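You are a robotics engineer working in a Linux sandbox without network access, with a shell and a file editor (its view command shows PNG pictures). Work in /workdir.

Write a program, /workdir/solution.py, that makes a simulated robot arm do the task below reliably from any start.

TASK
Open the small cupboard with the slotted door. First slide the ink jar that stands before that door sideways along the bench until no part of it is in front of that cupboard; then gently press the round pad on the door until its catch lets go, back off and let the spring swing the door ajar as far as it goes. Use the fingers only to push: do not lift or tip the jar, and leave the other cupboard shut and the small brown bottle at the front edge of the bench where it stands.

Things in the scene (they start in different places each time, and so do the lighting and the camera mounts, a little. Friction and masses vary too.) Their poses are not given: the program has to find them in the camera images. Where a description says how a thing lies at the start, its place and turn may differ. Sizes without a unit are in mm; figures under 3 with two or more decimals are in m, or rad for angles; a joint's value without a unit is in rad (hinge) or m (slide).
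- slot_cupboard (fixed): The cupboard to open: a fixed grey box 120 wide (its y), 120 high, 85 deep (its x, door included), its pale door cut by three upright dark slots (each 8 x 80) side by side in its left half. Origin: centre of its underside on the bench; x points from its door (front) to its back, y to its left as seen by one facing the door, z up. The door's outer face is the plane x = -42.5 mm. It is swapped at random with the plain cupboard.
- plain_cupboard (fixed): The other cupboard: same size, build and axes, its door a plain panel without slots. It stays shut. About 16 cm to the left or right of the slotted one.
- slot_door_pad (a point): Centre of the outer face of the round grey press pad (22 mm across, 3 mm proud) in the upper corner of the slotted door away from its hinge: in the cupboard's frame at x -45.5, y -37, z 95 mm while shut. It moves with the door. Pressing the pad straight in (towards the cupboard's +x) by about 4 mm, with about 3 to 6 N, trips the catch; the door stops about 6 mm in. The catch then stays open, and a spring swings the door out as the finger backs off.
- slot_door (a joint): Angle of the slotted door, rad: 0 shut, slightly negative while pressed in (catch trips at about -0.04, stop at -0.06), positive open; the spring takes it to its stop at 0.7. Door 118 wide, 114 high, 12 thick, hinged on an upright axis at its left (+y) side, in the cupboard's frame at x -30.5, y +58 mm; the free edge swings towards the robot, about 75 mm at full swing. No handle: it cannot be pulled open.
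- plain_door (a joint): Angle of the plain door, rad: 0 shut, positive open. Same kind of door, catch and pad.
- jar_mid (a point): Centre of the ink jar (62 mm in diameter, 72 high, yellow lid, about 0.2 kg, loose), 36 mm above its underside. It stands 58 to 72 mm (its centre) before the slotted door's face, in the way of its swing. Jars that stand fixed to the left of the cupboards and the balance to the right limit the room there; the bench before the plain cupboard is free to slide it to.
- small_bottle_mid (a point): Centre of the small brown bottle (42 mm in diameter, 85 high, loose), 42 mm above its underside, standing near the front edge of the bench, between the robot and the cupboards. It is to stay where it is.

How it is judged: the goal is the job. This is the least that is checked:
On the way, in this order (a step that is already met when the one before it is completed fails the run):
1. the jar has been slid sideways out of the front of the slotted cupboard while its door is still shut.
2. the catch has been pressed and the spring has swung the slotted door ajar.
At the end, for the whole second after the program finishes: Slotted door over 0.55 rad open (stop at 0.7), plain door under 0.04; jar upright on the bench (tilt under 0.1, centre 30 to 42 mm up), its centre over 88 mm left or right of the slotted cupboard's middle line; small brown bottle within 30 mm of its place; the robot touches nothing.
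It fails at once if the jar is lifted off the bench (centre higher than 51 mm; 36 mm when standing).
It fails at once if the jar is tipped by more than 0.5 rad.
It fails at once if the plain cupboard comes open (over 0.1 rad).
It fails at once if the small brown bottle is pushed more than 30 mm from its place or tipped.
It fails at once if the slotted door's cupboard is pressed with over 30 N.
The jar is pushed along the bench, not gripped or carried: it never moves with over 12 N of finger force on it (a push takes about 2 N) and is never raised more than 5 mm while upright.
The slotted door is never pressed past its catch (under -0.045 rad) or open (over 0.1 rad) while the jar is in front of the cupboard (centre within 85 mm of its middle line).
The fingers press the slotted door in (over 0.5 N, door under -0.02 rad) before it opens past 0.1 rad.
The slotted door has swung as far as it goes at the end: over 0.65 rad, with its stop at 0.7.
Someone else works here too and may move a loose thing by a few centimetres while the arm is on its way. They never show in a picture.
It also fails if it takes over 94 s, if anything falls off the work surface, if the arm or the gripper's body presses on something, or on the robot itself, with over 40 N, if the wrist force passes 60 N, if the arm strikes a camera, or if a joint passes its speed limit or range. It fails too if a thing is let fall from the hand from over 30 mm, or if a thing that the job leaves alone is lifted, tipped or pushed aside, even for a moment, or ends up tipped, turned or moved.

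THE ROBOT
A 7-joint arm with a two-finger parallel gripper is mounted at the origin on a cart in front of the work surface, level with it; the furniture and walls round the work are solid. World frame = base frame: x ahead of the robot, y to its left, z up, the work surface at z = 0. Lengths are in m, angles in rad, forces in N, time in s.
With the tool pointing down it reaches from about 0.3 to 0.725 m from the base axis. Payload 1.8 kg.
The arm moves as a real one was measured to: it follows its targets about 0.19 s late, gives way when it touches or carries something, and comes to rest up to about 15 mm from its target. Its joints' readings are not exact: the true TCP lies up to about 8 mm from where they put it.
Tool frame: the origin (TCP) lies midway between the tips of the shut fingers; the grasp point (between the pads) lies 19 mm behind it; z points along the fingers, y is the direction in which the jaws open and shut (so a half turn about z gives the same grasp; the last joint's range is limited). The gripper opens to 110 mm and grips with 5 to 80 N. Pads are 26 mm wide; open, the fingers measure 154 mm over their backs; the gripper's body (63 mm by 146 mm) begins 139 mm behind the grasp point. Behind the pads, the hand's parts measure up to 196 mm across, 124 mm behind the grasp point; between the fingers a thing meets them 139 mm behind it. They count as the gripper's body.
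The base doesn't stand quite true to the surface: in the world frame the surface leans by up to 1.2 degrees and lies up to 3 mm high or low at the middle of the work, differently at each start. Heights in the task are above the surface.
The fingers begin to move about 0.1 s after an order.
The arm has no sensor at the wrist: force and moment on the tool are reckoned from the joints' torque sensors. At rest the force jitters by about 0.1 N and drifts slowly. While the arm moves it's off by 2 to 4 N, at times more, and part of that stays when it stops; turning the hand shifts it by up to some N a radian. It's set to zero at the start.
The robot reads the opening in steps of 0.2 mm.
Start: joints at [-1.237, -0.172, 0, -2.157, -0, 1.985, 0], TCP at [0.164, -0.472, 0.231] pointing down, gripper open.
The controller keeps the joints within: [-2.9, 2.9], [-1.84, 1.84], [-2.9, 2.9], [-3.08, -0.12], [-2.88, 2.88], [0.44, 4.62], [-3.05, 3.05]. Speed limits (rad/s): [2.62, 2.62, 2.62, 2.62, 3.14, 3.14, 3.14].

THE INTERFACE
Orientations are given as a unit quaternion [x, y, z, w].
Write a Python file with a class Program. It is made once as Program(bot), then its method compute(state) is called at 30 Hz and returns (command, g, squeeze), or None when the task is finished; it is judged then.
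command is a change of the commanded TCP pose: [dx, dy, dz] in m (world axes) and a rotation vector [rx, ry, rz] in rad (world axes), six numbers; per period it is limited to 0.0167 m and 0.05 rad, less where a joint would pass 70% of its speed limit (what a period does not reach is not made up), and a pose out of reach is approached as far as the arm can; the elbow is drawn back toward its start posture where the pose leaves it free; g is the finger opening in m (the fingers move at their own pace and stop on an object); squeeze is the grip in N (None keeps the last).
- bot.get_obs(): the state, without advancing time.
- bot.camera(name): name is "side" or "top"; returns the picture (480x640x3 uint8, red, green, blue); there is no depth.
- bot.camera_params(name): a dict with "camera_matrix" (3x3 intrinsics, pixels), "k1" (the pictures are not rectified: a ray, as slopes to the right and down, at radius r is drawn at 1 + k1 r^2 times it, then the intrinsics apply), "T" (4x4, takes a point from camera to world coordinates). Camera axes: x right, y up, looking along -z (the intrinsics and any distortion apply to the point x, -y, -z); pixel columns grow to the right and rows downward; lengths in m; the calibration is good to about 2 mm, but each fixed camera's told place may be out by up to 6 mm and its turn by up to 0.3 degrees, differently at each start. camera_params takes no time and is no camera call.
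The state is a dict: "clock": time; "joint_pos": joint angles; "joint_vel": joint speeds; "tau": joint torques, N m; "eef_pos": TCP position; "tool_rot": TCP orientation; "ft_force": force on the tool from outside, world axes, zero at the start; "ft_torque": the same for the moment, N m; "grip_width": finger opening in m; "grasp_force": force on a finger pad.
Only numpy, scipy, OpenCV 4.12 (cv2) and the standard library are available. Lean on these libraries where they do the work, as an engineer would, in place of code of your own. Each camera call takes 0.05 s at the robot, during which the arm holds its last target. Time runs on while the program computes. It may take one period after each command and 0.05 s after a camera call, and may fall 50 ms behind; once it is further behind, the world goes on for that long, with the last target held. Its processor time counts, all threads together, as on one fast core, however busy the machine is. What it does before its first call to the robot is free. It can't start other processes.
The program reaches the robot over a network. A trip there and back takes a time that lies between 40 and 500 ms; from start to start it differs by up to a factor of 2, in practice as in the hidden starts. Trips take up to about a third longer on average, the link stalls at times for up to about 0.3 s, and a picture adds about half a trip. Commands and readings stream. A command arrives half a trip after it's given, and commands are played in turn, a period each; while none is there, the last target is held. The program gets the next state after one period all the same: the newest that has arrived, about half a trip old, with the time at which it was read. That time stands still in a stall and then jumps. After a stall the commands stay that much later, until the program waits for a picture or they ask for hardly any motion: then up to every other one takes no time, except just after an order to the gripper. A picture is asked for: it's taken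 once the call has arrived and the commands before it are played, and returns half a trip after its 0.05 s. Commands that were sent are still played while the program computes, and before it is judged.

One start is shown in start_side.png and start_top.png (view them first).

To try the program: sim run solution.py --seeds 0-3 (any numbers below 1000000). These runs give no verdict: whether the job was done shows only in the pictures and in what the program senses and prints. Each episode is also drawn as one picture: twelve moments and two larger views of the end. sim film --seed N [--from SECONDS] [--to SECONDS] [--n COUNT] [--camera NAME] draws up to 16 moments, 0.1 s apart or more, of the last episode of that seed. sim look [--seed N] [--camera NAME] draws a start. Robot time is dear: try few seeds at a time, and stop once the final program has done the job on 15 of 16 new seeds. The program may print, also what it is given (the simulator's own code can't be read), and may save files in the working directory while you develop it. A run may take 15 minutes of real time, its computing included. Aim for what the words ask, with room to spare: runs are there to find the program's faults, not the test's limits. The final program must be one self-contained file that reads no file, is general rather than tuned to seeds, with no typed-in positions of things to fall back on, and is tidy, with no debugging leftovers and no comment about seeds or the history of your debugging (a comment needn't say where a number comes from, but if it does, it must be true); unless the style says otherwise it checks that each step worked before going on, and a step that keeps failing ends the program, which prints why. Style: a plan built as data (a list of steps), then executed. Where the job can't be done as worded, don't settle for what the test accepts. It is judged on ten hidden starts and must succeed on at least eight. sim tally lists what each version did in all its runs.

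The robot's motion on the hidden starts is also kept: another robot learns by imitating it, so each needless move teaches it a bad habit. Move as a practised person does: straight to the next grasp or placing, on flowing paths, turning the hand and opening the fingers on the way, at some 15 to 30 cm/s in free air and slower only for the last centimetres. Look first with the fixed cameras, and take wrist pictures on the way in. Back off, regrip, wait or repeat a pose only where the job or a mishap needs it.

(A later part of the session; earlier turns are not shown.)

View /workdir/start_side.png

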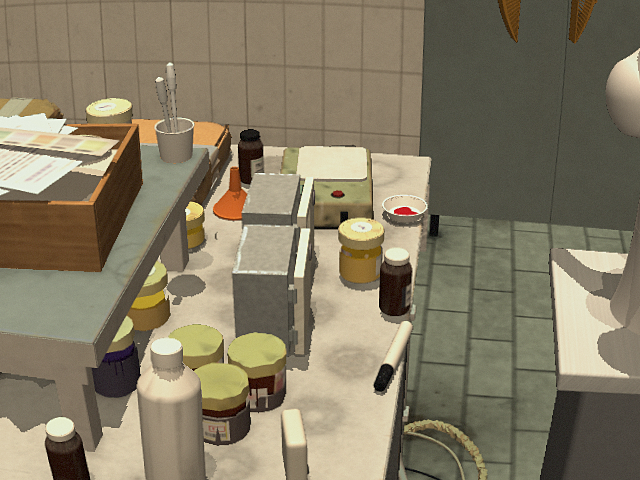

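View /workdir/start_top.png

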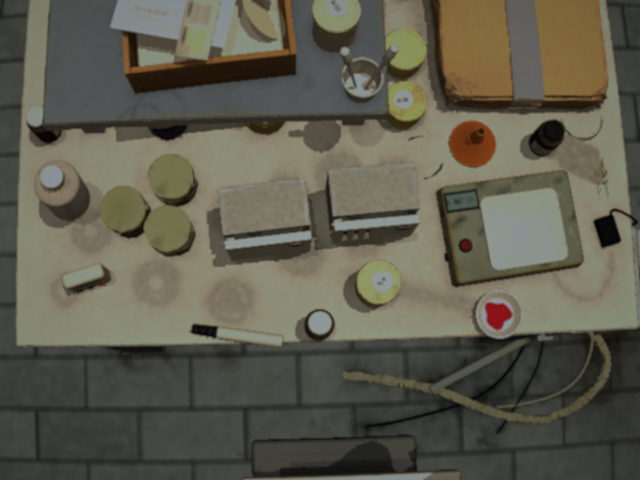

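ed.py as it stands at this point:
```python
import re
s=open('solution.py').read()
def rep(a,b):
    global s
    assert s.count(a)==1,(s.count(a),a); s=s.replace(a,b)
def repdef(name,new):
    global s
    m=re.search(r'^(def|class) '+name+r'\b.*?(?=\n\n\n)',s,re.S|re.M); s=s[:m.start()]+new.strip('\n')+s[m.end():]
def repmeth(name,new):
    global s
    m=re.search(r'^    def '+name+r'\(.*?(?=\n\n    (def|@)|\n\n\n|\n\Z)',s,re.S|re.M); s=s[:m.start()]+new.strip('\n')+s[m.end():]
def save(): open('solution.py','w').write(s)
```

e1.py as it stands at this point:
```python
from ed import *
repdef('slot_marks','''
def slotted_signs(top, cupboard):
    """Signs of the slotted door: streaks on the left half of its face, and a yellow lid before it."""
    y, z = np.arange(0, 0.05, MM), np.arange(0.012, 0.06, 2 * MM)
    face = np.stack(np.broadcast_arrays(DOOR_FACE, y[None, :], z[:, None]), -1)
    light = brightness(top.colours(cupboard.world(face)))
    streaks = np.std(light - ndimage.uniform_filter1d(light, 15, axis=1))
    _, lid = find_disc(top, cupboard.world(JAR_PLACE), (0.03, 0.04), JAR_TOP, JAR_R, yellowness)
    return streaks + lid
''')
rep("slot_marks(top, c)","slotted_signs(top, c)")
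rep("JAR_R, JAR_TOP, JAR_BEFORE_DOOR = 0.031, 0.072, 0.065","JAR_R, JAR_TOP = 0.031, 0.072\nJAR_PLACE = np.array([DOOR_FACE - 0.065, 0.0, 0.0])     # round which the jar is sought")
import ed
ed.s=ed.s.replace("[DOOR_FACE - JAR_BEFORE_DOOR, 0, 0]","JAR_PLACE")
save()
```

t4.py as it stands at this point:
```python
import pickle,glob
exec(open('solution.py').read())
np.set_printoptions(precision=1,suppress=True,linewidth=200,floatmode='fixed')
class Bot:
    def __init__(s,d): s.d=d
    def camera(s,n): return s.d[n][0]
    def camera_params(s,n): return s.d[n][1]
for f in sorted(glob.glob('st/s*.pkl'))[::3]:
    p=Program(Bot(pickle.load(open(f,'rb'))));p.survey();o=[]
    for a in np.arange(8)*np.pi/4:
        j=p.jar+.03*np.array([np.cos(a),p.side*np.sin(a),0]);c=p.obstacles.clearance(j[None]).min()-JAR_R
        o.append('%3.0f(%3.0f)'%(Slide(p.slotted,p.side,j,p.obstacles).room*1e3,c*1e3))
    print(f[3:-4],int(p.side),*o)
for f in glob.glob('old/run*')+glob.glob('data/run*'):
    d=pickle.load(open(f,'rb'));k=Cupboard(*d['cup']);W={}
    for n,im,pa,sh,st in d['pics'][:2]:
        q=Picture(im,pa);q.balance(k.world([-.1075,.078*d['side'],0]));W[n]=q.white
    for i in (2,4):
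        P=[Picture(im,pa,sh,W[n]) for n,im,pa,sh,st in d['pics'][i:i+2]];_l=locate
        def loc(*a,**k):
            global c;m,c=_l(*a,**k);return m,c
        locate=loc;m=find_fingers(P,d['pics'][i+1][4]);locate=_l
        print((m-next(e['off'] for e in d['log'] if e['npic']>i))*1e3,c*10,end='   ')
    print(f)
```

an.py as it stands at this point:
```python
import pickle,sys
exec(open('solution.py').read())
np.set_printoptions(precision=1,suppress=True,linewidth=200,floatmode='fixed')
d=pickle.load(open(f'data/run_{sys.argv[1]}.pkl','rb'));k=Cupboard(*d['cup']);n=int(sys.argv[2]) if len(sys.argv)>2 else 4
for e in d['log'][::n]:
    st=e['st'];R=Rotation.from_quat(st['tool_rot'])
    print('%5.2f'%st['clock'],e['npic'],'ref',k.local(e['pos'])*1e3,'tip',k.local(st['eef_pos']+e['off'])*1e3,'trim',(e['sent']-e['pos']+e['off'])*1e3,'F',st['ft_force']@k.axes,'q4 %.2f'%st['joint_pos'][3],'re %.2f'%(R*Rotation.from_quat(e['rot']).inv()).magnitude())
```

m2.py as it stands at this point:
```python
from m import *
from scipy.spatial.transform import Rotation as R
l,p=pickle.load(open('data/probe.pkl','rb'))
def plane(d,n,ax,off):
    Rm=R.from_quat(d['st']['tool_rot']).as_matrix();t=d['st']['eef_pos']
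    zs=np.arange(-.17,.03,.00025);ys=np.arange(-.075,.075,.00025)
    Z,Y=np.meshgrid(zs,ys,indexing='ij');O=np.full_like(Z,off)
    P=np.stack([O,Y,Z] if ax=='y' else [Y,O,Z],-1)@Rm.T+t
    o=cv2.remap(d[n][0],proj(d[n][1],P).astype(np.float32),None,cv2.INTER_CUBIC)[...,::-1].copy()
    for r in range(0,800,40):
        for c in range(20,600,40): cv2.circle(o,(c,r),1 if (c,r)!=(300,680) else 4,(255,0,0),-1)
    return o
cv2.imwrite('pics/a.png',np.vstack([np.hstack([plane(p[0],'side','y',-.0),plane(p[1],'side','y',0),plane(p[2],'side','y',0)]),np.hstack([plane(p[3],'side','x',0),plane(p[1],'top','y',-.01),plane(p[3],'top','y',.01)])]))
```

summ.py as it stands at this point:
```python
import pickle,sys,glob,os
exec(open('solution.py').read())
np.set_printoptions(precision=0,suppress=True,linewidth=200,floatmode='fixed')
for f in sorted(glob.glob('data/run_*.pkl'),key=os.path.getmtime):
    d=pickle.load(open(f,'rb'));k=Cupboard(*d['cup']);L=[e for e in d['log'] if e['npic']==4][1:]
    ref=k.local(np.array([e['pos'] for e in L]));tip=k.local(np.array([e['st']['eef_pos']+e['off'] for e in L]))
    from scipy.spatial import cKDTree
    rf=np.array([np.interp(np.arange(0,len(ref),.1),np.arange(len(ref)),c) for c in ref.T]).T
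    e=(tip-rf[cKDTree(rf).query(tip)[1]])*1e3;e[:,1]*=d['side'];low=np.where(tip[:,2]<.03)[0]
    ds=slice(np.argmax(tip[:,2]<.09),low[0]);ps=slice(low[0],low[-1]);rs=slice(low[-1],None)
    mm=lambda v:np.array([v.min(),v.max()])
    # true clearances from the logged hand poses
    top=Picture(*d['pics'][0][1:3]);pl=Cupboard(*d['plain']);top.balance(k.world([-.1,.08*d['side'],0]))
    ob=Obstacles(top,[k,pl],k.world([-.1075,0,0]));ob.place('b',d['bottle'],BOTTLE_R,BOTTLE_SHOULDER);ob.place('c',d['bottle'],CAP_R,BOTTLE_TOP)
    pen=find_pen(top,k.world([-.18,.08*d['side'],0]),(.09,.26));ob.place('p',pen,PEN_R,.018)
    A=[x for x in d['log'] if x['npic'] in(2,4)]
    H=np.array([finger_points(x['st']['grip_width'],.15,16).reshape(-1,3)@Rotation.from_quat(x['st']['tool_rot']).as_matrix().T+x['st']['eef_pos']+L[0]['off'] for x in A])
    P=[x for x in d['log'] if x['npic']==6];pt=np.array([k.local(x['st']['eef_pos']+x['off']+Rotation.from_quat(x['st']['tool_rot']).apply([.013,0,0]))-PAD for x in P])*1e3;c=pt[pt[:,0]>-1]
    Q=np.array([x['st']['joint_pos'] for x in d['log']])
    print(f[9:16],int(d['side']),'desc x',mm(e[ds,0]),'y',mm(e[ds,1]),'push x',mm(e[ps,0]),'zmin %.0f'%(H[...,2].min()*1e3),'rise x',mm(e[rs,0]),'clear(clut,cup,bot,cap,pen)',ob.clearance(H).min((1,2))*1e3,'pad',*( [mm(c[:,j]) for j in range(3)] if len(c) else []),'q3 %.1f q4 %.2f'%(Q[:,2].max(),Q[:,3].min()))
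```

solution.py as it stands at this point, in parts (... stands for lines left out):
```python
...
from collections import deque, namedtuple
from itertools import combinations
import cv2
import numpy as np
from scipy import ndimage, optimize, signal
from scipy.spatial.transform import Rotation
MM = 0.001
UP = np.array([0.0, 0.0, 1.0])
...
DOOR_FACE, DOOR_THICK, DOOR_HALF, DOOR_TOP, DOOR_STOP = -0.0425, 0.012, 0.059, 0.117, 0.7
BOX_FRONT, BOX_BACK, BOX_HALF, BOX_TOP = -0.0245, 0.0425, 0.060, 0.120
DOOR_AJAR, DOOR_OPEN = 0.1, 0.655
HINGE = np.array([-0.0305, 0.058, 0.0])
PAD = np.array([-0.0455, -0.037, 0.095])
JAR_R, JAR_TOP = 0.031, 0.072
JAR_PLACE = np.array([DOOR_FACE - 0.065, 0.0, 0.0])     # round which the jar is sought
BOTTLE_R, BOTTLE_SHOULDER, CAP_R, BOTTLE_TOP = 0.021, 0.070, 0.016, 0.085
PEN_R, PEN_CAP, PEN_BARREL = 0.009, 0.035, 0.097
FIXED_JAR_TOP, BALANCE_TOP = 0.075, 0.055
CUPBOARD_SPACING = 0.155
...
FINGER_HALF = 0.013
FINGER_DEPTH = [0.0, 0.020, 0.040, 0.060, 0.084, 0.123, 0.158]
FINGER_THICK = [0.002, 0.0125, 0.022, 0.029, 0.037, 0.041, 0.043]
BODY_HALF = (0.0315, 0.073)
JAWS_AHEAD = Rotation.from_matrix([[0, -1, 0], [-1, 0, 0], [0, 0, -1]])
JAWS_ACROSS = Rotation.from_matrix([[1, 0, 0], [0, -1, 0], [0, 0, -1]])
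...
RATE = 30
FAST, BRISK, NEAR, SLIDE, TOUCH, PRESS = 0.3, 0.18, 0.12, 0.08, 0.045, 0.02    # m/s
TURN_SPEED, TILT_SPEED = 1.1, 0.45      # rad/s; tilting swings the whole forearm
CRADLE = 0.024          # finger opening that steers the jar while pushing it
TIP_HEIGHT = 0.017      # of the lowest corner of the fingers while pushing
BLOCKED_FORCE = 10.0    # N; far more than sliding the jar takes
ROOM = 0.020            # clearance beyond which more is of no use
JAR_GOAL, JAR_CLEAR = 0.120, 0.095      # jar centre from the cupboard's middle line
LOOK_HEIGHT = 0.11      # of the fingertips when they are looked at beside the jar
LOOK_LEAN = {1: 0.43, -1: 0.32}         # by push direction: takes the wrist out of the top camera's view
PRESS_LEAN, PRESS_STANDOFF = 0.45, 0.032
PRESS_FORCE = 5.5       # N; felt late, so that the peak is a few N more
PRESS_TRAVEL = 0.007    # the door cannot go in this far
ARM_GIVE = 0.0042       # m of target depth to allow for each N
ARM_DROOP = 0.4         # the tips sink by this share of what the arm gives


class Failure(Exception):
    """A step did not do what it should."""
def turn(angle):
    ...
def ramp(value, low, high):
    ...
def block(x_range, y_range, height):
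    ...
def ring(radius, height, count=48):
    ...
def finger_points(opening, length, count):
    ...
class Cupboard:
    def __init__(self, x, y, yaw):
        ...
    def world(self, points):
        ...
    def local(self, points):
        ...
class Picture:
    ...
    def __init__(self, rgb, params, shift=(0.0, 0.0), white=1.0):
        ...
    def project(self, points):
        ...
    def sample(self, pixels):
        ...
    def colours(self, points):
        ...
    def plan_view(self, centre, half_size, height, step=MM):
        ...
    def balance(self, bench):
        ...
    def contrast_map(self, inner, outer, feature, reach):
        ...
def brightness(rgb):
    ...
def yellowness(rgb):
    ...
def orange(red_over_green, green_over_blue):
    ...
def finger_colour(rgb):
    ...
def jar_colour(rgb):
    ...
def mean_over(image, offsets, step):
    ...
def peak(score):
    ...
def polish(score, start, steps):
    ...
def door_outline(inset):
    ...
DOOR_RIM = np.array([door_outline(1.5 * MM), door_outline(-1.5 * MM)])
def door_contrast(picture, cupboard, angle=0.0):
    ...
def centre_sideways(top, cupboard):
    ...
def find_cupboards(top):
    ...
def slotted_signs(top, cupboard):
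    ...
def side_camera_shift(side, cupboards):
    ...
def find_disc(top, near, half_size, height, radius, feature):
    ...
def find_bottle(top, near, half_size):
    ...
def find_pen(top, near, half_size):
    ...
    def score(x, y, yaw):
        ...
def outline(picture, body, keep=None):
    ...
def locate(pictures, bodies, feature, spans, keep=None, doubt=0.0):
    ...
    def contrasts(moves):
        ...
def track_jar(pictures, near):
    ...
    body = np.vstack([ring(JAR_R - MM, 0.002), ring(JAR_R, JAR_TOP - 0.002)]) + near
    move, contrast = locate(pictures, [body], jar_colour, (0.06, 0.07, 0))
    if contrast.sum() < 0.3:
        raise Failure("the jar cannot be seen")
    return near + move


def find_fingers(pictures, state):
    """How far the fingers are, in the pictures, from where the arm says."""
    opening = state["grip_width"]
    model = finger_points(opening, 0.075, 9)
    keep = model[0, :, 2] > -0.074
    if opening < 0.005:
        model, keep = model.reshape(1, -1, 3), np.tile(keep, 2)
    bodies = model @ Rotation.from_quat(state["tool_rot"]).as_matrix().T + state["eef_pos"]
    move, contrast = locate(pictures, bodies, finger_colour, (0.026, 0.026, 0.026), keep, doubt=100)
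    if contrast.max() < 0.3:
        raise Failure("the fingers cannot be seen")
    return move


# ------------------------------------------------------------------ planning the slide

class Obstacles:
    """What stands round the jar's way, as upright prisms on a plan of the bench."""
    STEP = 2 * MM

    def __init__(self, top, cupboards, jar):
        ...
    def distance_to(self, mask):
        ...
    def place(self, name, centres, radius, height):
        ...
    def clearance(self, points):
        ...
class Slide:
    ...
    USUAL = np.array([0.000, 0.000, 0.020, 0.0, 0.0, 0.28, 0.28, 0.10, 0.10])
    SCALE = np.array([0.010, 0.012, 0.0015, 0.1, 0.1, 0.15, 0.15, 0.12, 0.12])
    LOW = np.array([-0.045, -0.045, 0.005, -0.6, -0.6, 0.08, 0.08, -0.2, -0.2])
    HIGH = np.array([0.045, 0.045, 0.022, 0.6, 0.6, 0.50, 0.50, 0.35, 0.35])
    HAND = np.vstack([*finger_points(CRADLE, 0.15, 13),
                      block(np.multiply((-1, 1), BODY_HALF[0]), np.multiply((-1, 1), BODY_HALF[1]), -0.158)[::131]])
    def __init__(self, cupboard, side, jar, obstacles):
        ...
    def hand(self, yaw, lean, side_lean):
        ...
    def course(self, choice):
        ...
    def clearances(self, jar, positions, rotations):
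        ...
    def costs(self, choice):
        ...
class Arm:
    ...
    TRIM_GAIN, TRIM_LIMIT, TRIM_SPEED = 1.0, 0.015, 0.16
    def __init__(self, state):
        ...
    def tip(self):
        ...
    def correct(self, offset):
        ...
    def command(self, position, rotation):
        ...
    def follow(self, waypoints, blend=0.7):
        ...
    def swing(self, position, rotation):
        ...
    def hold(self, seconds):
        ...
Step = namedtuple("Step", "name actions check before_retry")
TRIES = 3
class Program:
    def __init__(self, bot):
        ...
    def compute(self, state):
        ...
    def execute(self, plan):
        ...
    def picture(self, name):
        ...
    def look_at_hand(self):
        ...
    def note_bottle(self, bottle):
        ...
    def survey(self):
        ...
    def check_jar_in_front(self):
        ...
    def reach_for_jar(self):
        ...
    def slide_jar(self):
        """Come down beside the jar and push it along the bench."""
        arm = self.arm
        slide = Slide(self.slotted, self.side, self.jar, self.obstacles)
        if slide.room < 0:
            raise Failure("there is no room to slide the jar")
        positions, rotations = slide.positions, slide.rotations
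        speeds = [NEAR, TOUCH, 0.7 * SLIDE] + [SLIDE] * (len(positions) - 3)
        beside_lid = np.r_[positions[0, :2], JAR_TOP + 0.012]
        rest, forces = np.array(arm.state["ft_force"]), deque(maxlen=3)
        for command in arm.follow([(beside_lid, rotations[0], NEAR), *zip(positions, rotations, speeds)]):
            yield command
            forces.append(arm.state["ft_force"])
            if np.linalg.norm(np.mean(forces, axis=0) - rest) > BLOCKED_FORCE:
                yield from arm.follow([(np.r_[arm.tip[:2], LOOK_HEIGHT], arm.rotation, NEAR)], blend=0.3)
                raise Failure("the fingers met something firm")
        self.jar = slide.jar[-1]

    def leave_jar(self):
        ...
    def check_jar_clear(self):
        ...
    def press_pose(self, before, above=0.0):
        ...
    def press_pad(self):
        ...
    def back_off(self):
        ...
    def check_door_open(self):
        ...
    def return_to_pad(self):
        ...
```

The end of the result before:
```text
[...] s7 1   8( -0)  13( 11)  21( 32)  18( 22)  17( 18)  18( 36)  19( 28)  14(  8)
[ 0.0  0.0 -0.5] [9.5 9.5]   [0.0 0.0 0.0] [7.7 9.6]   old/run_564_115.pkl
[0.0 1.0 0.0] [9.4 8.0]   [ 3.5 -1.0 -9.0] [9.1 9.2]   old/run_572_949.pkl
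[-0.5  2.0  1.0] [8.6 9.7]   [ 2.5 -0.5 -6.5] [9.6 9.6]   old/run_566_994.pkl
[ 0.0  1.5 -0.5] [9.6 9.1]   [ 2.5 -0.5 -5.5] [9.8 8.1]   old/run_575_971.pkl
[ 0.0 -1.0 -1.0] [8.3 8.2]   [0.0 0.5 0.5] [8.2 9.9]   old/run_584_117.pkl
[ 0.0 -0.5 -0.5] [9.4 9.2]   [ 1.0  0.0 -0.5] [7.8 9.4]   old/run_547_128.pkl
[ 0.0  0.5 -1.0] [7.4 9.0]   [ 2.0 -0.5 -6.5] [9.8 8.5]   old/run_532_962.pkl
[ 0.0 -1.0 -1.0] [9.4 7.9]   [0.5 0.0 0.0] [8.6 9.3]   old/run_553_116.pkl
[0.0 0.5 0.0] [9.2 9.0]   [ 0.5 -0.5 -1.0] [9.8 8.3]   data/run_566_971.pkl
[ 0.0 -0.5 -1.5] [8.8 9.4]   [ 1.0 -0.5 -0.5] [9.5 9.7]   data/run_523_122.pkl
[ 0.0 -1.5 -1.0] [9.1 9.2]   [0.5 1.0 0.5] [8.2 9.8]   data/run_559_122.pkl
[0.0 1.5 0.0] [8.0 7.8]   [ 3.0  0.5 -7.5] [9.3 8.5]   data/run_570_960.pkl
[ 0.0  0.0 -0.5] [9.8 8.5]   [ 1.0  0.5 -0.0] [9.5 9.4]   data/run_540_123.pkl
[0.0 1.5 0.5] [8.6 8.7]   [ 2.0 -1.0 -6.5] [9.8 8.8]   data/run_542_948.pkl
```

```bash
cd /workdir; cat > t5.py <<'E'
import pickle,glob
exec(open('solution.py').read())
L=[];M=[]
for f in ['old/run_572_949.pkl','data/run_570_960.pkl','data/run_566_971.pkl','data/run_542_948.pkl','data/run_559_122.pkl']:
    d=pickle.load(open(f,'rb'));k=Cupboard(*d['cup']);W={}
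    for n,im,pa,sh,st in d['pics'][:2]:
        q=Picture(im,pa);q.balance(k.world([-.1075,.078*d['side'],0]));W[n]=q.white
    P=[Picture(im,pa,sh,W[n]) for n,im,pa,sh,st in d['pics'][4:6]];st=d['pics'][5][4];m=find_fingers(P,st);old=next(e['off'] for e in d['log'] if e['npic']>4)
    col=[]
    for pic,feat in((P[1],0),(P[1],1),(P[0],0)):
        x0,y0=(pic.project(st['eef_pos']+m)-[28,42 if pic is P[1] else 20]).astype(int);c=pic.rgb[y0:y0+64,x0:x0+64]
        if feat: c=finger_colour(c/pic.white)[...,None].repeat(3,-1)*200
        o=cv2.resize(c[...,::-1].astype(np.uint8),None,fx=6,fy=6,interpolation=cv2.INTER_CUBIC)
        for off,cl in((old,(0,0,255)),(m,(255,0,0))):
            u=pic.project(finger_points(0,.075,9).reshape(-1,3)@Rotation.from_quat(st['tool_rot']).as_matrix().T+st['eef_pos']+off)
            cv2.polylines(o,[cv2.convexHull(((u-[x0,y0]+.42)*6).round().astype(np.int32))],True,cl)
        col.append(o)
    L.append(np.vstack(col))
cv2.imwrite('pics/a.png',np.hstack(L))
E
python3 t5.py
```

View /workdir/pics/a.png

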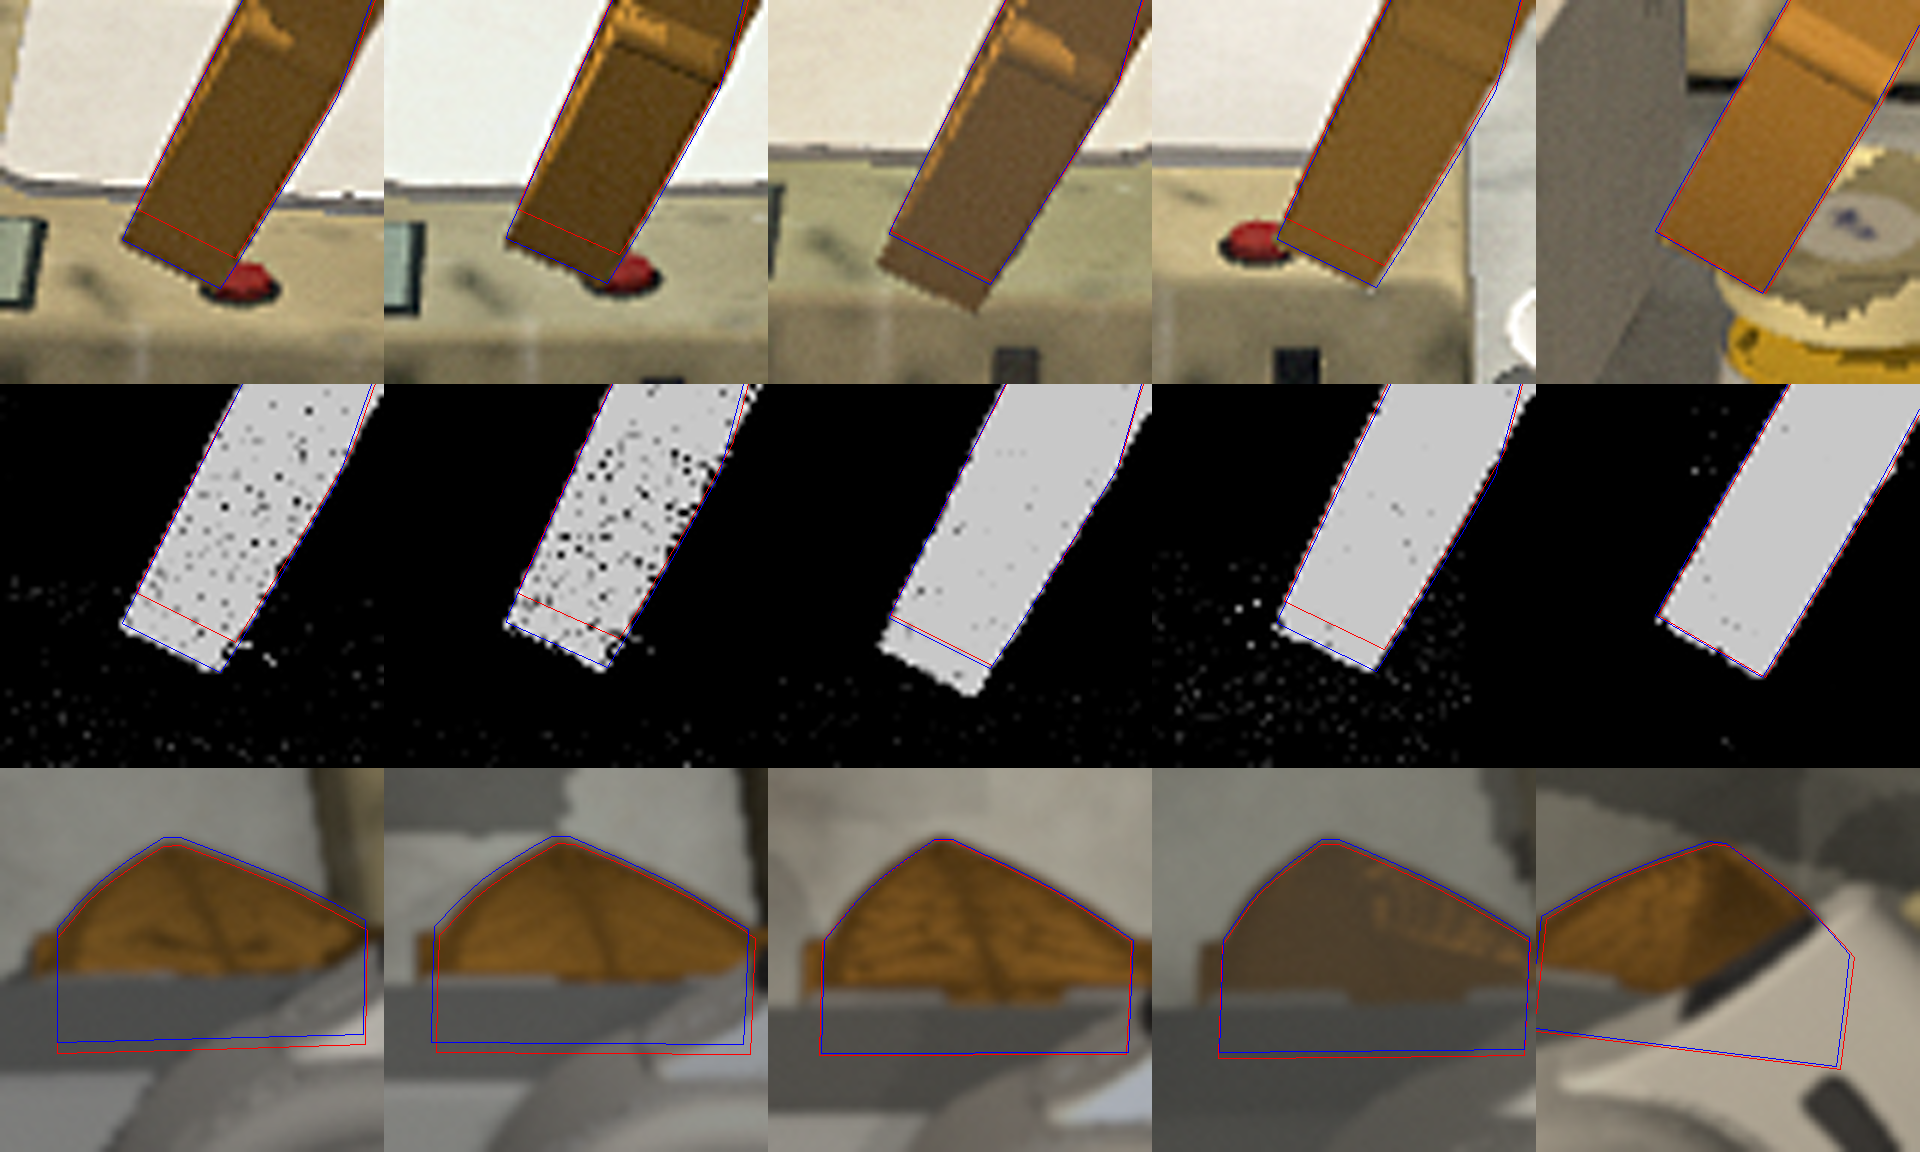

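```bash
cd /workdir; cat > e1.py <<'E'
from ed import *
repdef('find_fingers','''
def find_fingers(pictures, state):
    """How far the fingers are, in the pictures, from where the arm says."""
    opening = state["grip_width"]
    if opening < CRADLE / 2:    # one short wedge, lest its long sides outvote its end
        model = finger_points(opening, 0.03, 5).reshape(1, -1, 3)
    else:
        model = finger_points(opening, 0.06, 7)
    keep = model[0, :, 2] > model[..., 2].min()
    bodies = model @ Rotation.from_quat(state["tool_rot"]).as_matrix().T + state["eef_pos"]
    move, contrast = locate(pictures, bodies, finger_colour, (0.026, 0.026, 0.026), keep, doubt=100)
    if contrast.max() < 0.3:
        raise Failure("the fingers cannot be seen")
    return move
''')
rep("if slide.room < 0:","if slide.room < -0.003:")
save()
E
python3 e1.py; python3 t4.py | grep run_; python3 t5.py
```

View /workdir/pics/a.png

```text
[ 0.0 -0.5 -0.5] [9.4 9.6]   [ 0.0 -1.0 -0.5] [9.8 9.8]   old/run_564_115.pkl
[0.0 1.0 0.0] [9.7 8.0]   [ 2.5  0.0 -8.5] [9.9 7.8]   old/run_572_949.pkl
[-0.5  2.0  1.0] [8.9 9.7]   [ 2.5 -0.5 -6.5] [9.5 9.6]   old/run_566_994.pkl
[ 0.0  2.0 -0.0] [9.8 8.9]   [ 2.5  0.5 -8.0] [9.8 8.3]   old/run_575_971.pkl
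[ 0.0 -1.0 -1.0] [8.1 8.5]   [ 0.0 -0.5  0.0] [9.8 9.8]   old/run_584_117.pkl
[ 0.0 -0.5 -0.5] [9.4 9.1]   [ 0.5 -1.5 -1.5] [9.9 9.4]   old/run_547_128.pkl
[ 0.0  0.5 -1.0] [8.2 8.9]   [ 2.0 -1.0 -8.0] [9.8 8.5]   old/run_532_962.pkl
[ 0.0 -1.0 -1.0] [9.3 7.9]   [ 1.0  0.0 -1.0] [9.8 9.3]   old/run_553_116.pkl
[0.0 0.5 0.0] [9.6 8.9]   [ 2.5 -1.0 -9.0] [9.8 8.6]   data/run_566_971.pkl
[ 0.0 -1.0 -1.5] [8.7 9.6]   [ 1.0 -0.5 -0.5] [9.9 9.7]   data/run_523_122.pkl
[ 0.0 -1.5 -2.0] [9.1 9.3]   [ 0.5  0.0 -0.5] [9.9 9.5]   data/run_559_122.pkl
[0.0 1.5 0.0] [8.5 7.6]   [ 3.0  0.5 -7.5] [9.1 8.6]   data/run_570_960.pkl
[ 0.0  0.0 -0.5] [9.8 8.4]   [1.0 0.5 0.0] [9.8 9.2]   data/run_540_123.pkl
[0.0 1.5 0.5] [8.6 8.7]   [ 2.0 -0.5 -6.5] [9.7 9.0]   data/run_542_948.pkl
```

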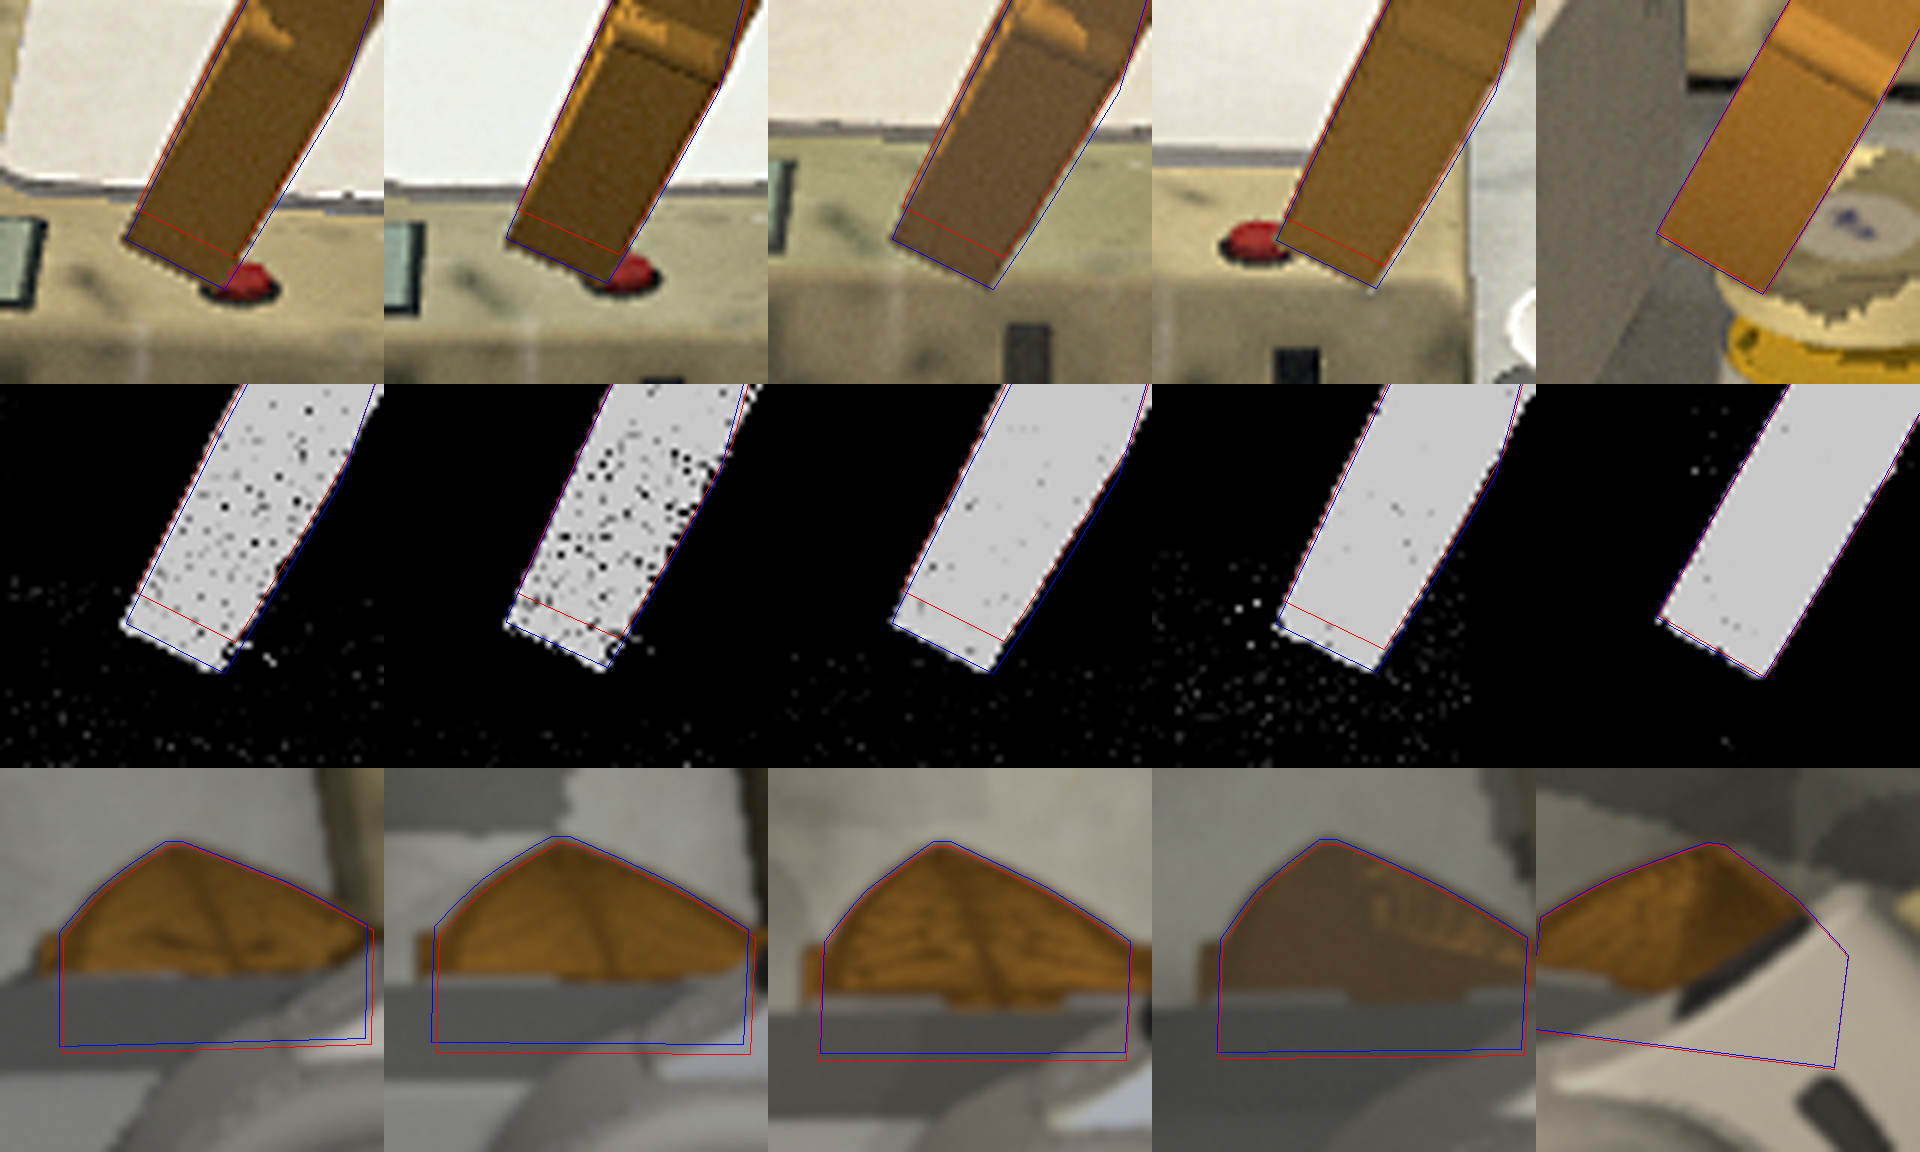

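```bash
cd /workdir; sed -i 's/^PRESS_TRAVEL = 0.007 /PRESS_TRAVEL = 0.008 /' solution.py; mv data/run_* old/
sed -i "s/(.09,.26)/(.09,.32)/; s/clear(clut,cup/clear(jars,bal,cup/" summ.py
cat solution.py devtail.py > fake.py; cat >> fake.py <<'E'
    def check_jar_in_front(s):
        s.jar=s.jar+np.array([-.015,s.side*.035,0])
E
sim run fake.py --seeds 111,115 | grep -v drawn; python3 summ.py; sim film --seed 115 --from 12.5 --to 18 --n 12 --camera side
```

```text
seed 111: ran (19.58 s, 0.62 s of it while the program computed)
  peaks (forces smoothed over 0.04 s; joint_speed as a share of its limit): {'wrist_N': 7.84, 'joint_speed': 0.39}
  printed:
      loc jar [-3.  -9.5  0. ] [0.69 0.42]
      bottle [0.3634 0.0103]
      slide start [-0.1267 -0.044 ] room 15.0 [0.005 0.033 0.02  0.438 0.098 0.28  0.33  0.1   0.153]
      loc fin [-3.5 -2.5 -1. ] [0.9  0.95]
      loc jar [14. 36.  0.] [0.61 0.41]
      bottle [0.3634 0.0103]
      slide start [-0.1117 -0.0084] room 16.3 [0.001 0.016 0.02  0.07  0.057 0.28  0.31  0.101 0.165]
      loc fin [-1.  -8.  -1.5] [0.98 0.97]
      loc jar [1.5 0.  0. ] [0.45 0.39]
    Done: the jar is aside and the door is open.
    log 525_125 side -1.0 door 0.7000000000000001 jar [-0.0942 -0.12    0.    ] bottle [-0.1656 -0.1105  0.    ]
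seed 115: ran (19.57 s, 0.55 s of it while the program computed)
  peaks (forces smoothed over 0.04 s; joint_speed as a share of its limit): {'wrist_N': 9.69, 'joint_speed': 0.34}
  printed:
      loc jar [  1.5 -20.    0. ] [0.53 0.31]
      bottle [0.3579 0.0154]
      slide start [-0.12    0.0158] room 18.7 [ 0.     0.002  0.02  -0.     0.008  0.28   0.284  0.1    0.087]
      loc fin [-2.  5.  4.] [0.95 0.79]
      loc jar [ 14.5 -35.    0. ] [0.5  0.27]
      bottle [0.3579 0.0154]
      slide start [-0.1077 -0.02  ] room 12.8 [0.001 0.    0.016 0.018 0.004 0.11  0.277 0.157 0.099]
      loc fin [-6.   0.5  3.5] [1.   0.94]
      loc jar [  0.  -12.5   0. ] [0.43 0.58]
    Done: the jar is aside and the door is open.
    log 564_963 side 1.0 door 0.7000000000000001 jar [-0.1083  0.1075  0.    ] bottle [-0.2032  0.0642  0.    ]
2 run
564_963 1 desc x [-5.  7.] y [2. 4.] push x [-5.  6.] zmin 12 rise x [-4.  2.] clear(jars,bal,cup,bot,cap,pen) [176.  -2.  15.  30.  28. 106.] pad [-0.  9.] [-2.  0.] [-2.  3.] q3 0.3 q4 -2.89
525_125 -1 desc x [-5.  0.] y [-0.  8.] push x [-6.  4.] zmin 11 rise x [-0. 10.] clear(jars,bal,cup,bot,cap,pen) [ 49. 160.  13.  19.  24.  81.] pad [-1. 10.] [0. 2.] [-1.  4.] q3 0.8 q4 -3.00
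picture: /workdir/pics/part_0_115.png
```

View /workdir/pics/part_0_115.png

```bash
cd /workdir; python3 an.py 564_963 4 | sed -n 22,56p; python3 - <<'E'
import pickle
exec(open('solution.py').read())
d=pickle.load(open('data/run_564_963.pkl','rb'));k=Cupboard(*d['cup']);pl=Cupboard(*d['plain']);top=Picture(*d['pics'][0][1:3]);top.balance(k.world([-.1,.08,0]))
ob=Obstacles(top,[k,pl],k.world([-.1077,-.02,0]))
print(min(ob.clearance(finger_points(x['st']['grip_width'],.15,16).reshape(-1,3)@Rotation.from_quat(x['st']['tool_rot']).as_matrix().T+x['st']['eef_pos']+x['off'])[1].min() for x in d['log']))
E
```

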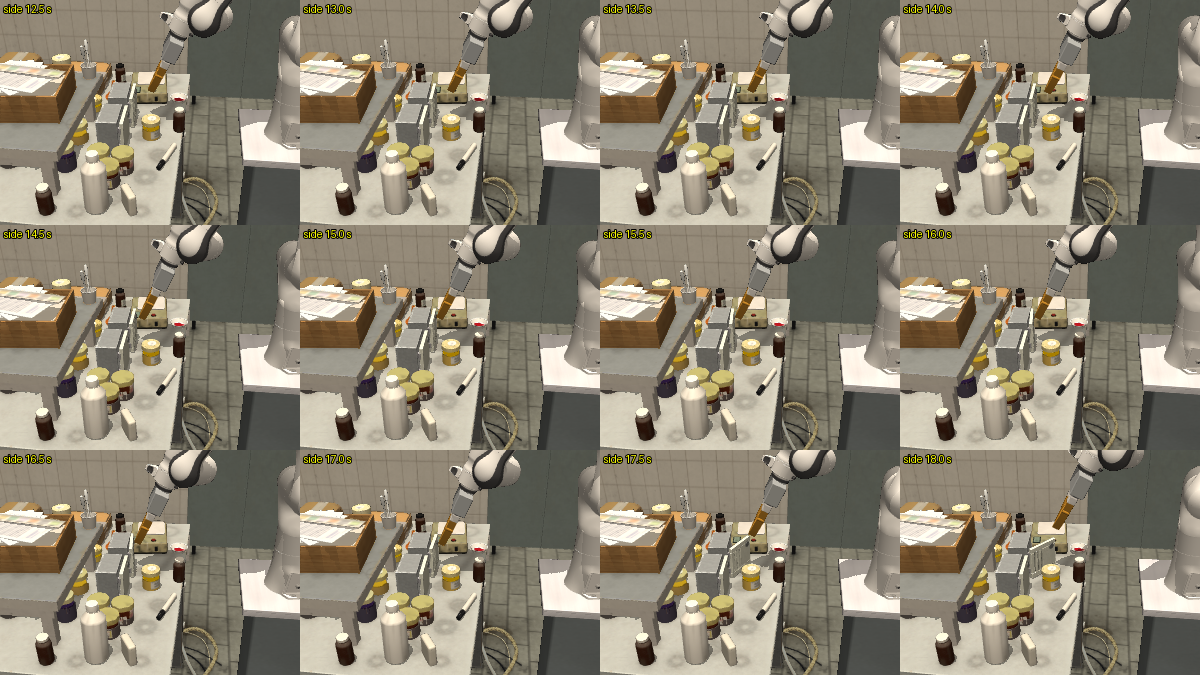

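```text
 3.98 2 ref [-119.7  -45.3  110.0] tip [-125.1  -52.9  116.0] trim [0.0 0.0 0.0] F [ 0.7 -1.8  0.4] q4 -2.34 re 0.03
 5.10 4 ref [-127.3  -41.7  113.0] tip [-127.3  -41.5  113.1] trim [5.9 1.7 0.9] F [ 1.5 -0.8  0.1] q4 -2.37 re 0.03
 5.22 4 ref [-126.6  -42.9  112.0] tip [-127.4  -41.5  113.1] trim [5.9 1.7 0.9] F [ 1.5 -0.6 -0.1] q4 -2.37 re 0.03
 5.36 4 ref [-124.6  -46.2  109.3] tip [-127.4  -41.6  113.1] trim [5.9 1.7 0.9] F [ 1.3 -0.4 -0.2] q4 -2.37 re 0.05
 5.50 4 ref [-121.5  -51.6  104.9] tip [-127.1  -41.8  113.1] trim [5.9 1.8 0.9] F [ 1.2 -0.9 -0.0] q4 -2.37 re 0.10
 5.63 4 ref [-117.7  -58.1   99.6] tip [-125.5  -42.7  112.8] trim [5.8 1.8 0.9] F [ 0.0 -1.2  0.4] q4 -2.37 re 0.15
 5.77 4 ref [-113.8  -64.6   94.1] tip [-121.4  -44.7  110.7] trim [5.4 1.8 0.8] F [-0.1 -1.7  0.1] q4 -2.37 re 0.19
 5.90 4 ref [-110.3  -70.6   87.6] tip [-115.4  -47.6  106.2] trim [4.6 1.5 0.7] F [-0.4 -0.3  0.6] q4 -2.38 re 0.22
 6.03 4 ref [-107.9  -74.7   78.3] tip [-110.6  -53.1   99.9] trim [3.7 0.9 0.7] F [-0.1 -0.4  0.3] q4 -2.41 re 0.21
 6.17 4 ref [-106.7  -76.6   65.3] tip [-107.0  -59.3   93.8] trim [2.7 0.3 0.8] F [ 2.6 -0.7  0.9] q4 -2.43 re 0.17
 6.30 4 ref [-106.5  -77.0   50.1] tip [-104.5  -65.6   88.1] trim [ 1.9 -0.3  0.9] F [ 0.8 -0.4  2.4] q4 -2.46 re 0.11
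 6.43 4 ref [-106.5  -76.4   35.8] tip [-103.3  -70.5   81.2] trim [ 1.1 -0.9  1.0] F [0.4 1.5 1.0] q4 -2.49 re 0.07
 6.57 4 ref [-106.6  -74.1   25.8] tip [-104.7  -73.1   72.9] trim [ 0.7 -1.3  0.9] F [ 1.4 -0.5  2.0] q4 -2.52 re 0.03
 6.69 4 ref [-106.6  -69.8   21.3] tip [-106.9  -73.7   63.1] trim [ 0.6 -1.7  0.8] F [0.2 1.0 0.4] q4 -2.54 re 0.02
 6.83 4 ref [-106.7  -63.9   20.3] tip [-109.2  -74.2   49.4] trim [ 0.9 -2.1  0.7] F [ 0.7  0.2 -0.1] q4 -2.56 re 0.01
 6.96 4 ref [-106.7  -57.1   20.4] tip [-110.9  -74.1   35.4] trim [ 1.4 -2.4  0.6] F [ 0.5  0.4 -0.1] q4 -2.56 re 0.01
 7.10 4 ref [-106.6  -49.8   20.4] tip [-111.6  -72.0   24.8] trim [ 2.1 -2.5  0.4] F [-0.4  1.3  0.5] q4 -2.57 re 0.01
 7.22 4 ref [-106.4  -41.9   20.5] tip [-111.3  -68.4   20.7] trim [ 2.7 -2.2  0.2] F [-0.2 -0.2  0.9] q4 -2.57 re 0.02
 7.37 4 ref [-106.3  -32.9   20.6] tip [-110.2  -62.9   20.1] trim [ 3.2 -1.9  0.2] F [-0.3  0.2 -0.8] q4 -2.57 re 0.03
 7.50 4 ref [-106.2  -22.9   20.7] tip [-108.4  -56.6   20.0] trim [ 3.5 -1.6  0.3] F [ 1.3 -1.3  1.6] q4 -2.57 re 0.04
 7.63 4 ref [-106.1  -12.3   20.8] tip [-106.6  -50.0   19.9] trim [ 3.6 -1.4  0.3] F [0.8 0.6 2.5] q4 -2.57 re 0.04
 7.76 4 ref [-106.0   -1.6   20.9] tip [-105.1  -42.9   19.7] trim [ 3.5 -1.2  0.4] F [-0.2 -0.3  1.2] q4 -2.57 re 0.05
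 7.90 4 ref [-106.0    9.0   21.0] tip [-103.5  -33.8   19.3] trim [ 3.2 -1.1  0.6] F [ 0.5  0.3 -0.1] q4 -2.57 re 0.05
 8.03 4 ref [-106.1   19.7   21.1] tip [-102.0  -25.1   18.9] trim [ 2.7 -1.0  0.8] F [ 2.9 -2.6 -0.1] q4 -2.57 re 0.06
 8.16 4 ref [-106.2   30.4   21.3] tip [-100.8  -15.3   18.5] trim [ 2.0 -0.9  1.0] F [ 1.9 -3.0 -0.3] q4 -2.58 re 0.06
 8.30 4 ref [-106.3   41.0   21.4] tip [-100.5   -4.3   17.9] trim [ 1.3 -0.8  1.4] F [ 2.4 -2.4  0.7] q4 -2.58 re 0.06
 8.43 4 ref [-106.4   51.7   21.5] tip [-100.5    6.3   17.5] trim [ 0.5 -0.7  1.9] F [ 1.6 -1.1 -0.4] q4 -2.58 re 0.06
 8.56 4 ref [-106.6   62.2   21.6] tip [-100.8   16.2   17.1] trim [-0.2 -0.7  2.4] F [-0.0 -2.2 -0.7] q4 -2.58 re 0.06
 8.70 4 ref [-106.8   71.0   21.7] tip [-101.3   27.5   16.7] trim [-0.8 -0.7  2.9] F [ 0.4 -2.0  0.4] q4 -2.58 re 0.06
 8.82 4 ref [-106.9   76.6   21.7] tip [-101.9   37.5   16.5] trim [-1.4 -0.6  3.6] F [ 1.0 -1.6 -0.7] q4 -2.58 re 0.06
 8.96 4 ref [-106.9   78.6   21.7] tip [-102.7   48.2   16.7] trim [-2.0 -0.6  4.2] F [ 1.5 -1.3  0.7] q4 -2.58 re 0.04
 9.09 4 ref [-107.0   78.9   21.7] tip [-103.6   58.2   17.1] trim [-2.4 -0.6  4.8] F [ 1.9 -1.0  0.1] q4 -2.58 re 0.03
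 9.22 4 ref [-107.0   78.8   21.9] tip [-104.4   66.3   17.7] trim [-2.7 -0.6  5.4] F [ 0.8 -1.2 -0.0] q4 -2.58 re 0.03
 9.37 4 ref [-107.0   77.6   23.4] tip [-104.9   71.1   18.4] trim [-3.0 -0.6  5.8] F [ 1.1 -2.0 -0.4] q4 -2.59 re 0.02
 9.49 4 ref [-107.0   74.4   29.6] tip [-105.4   72.1   19.0] trim [-3.2 -0.6  6.2] F [ 1.1 -2.4 -0.5] q4 -2.59 re 0.02
0.016421784807999114
```

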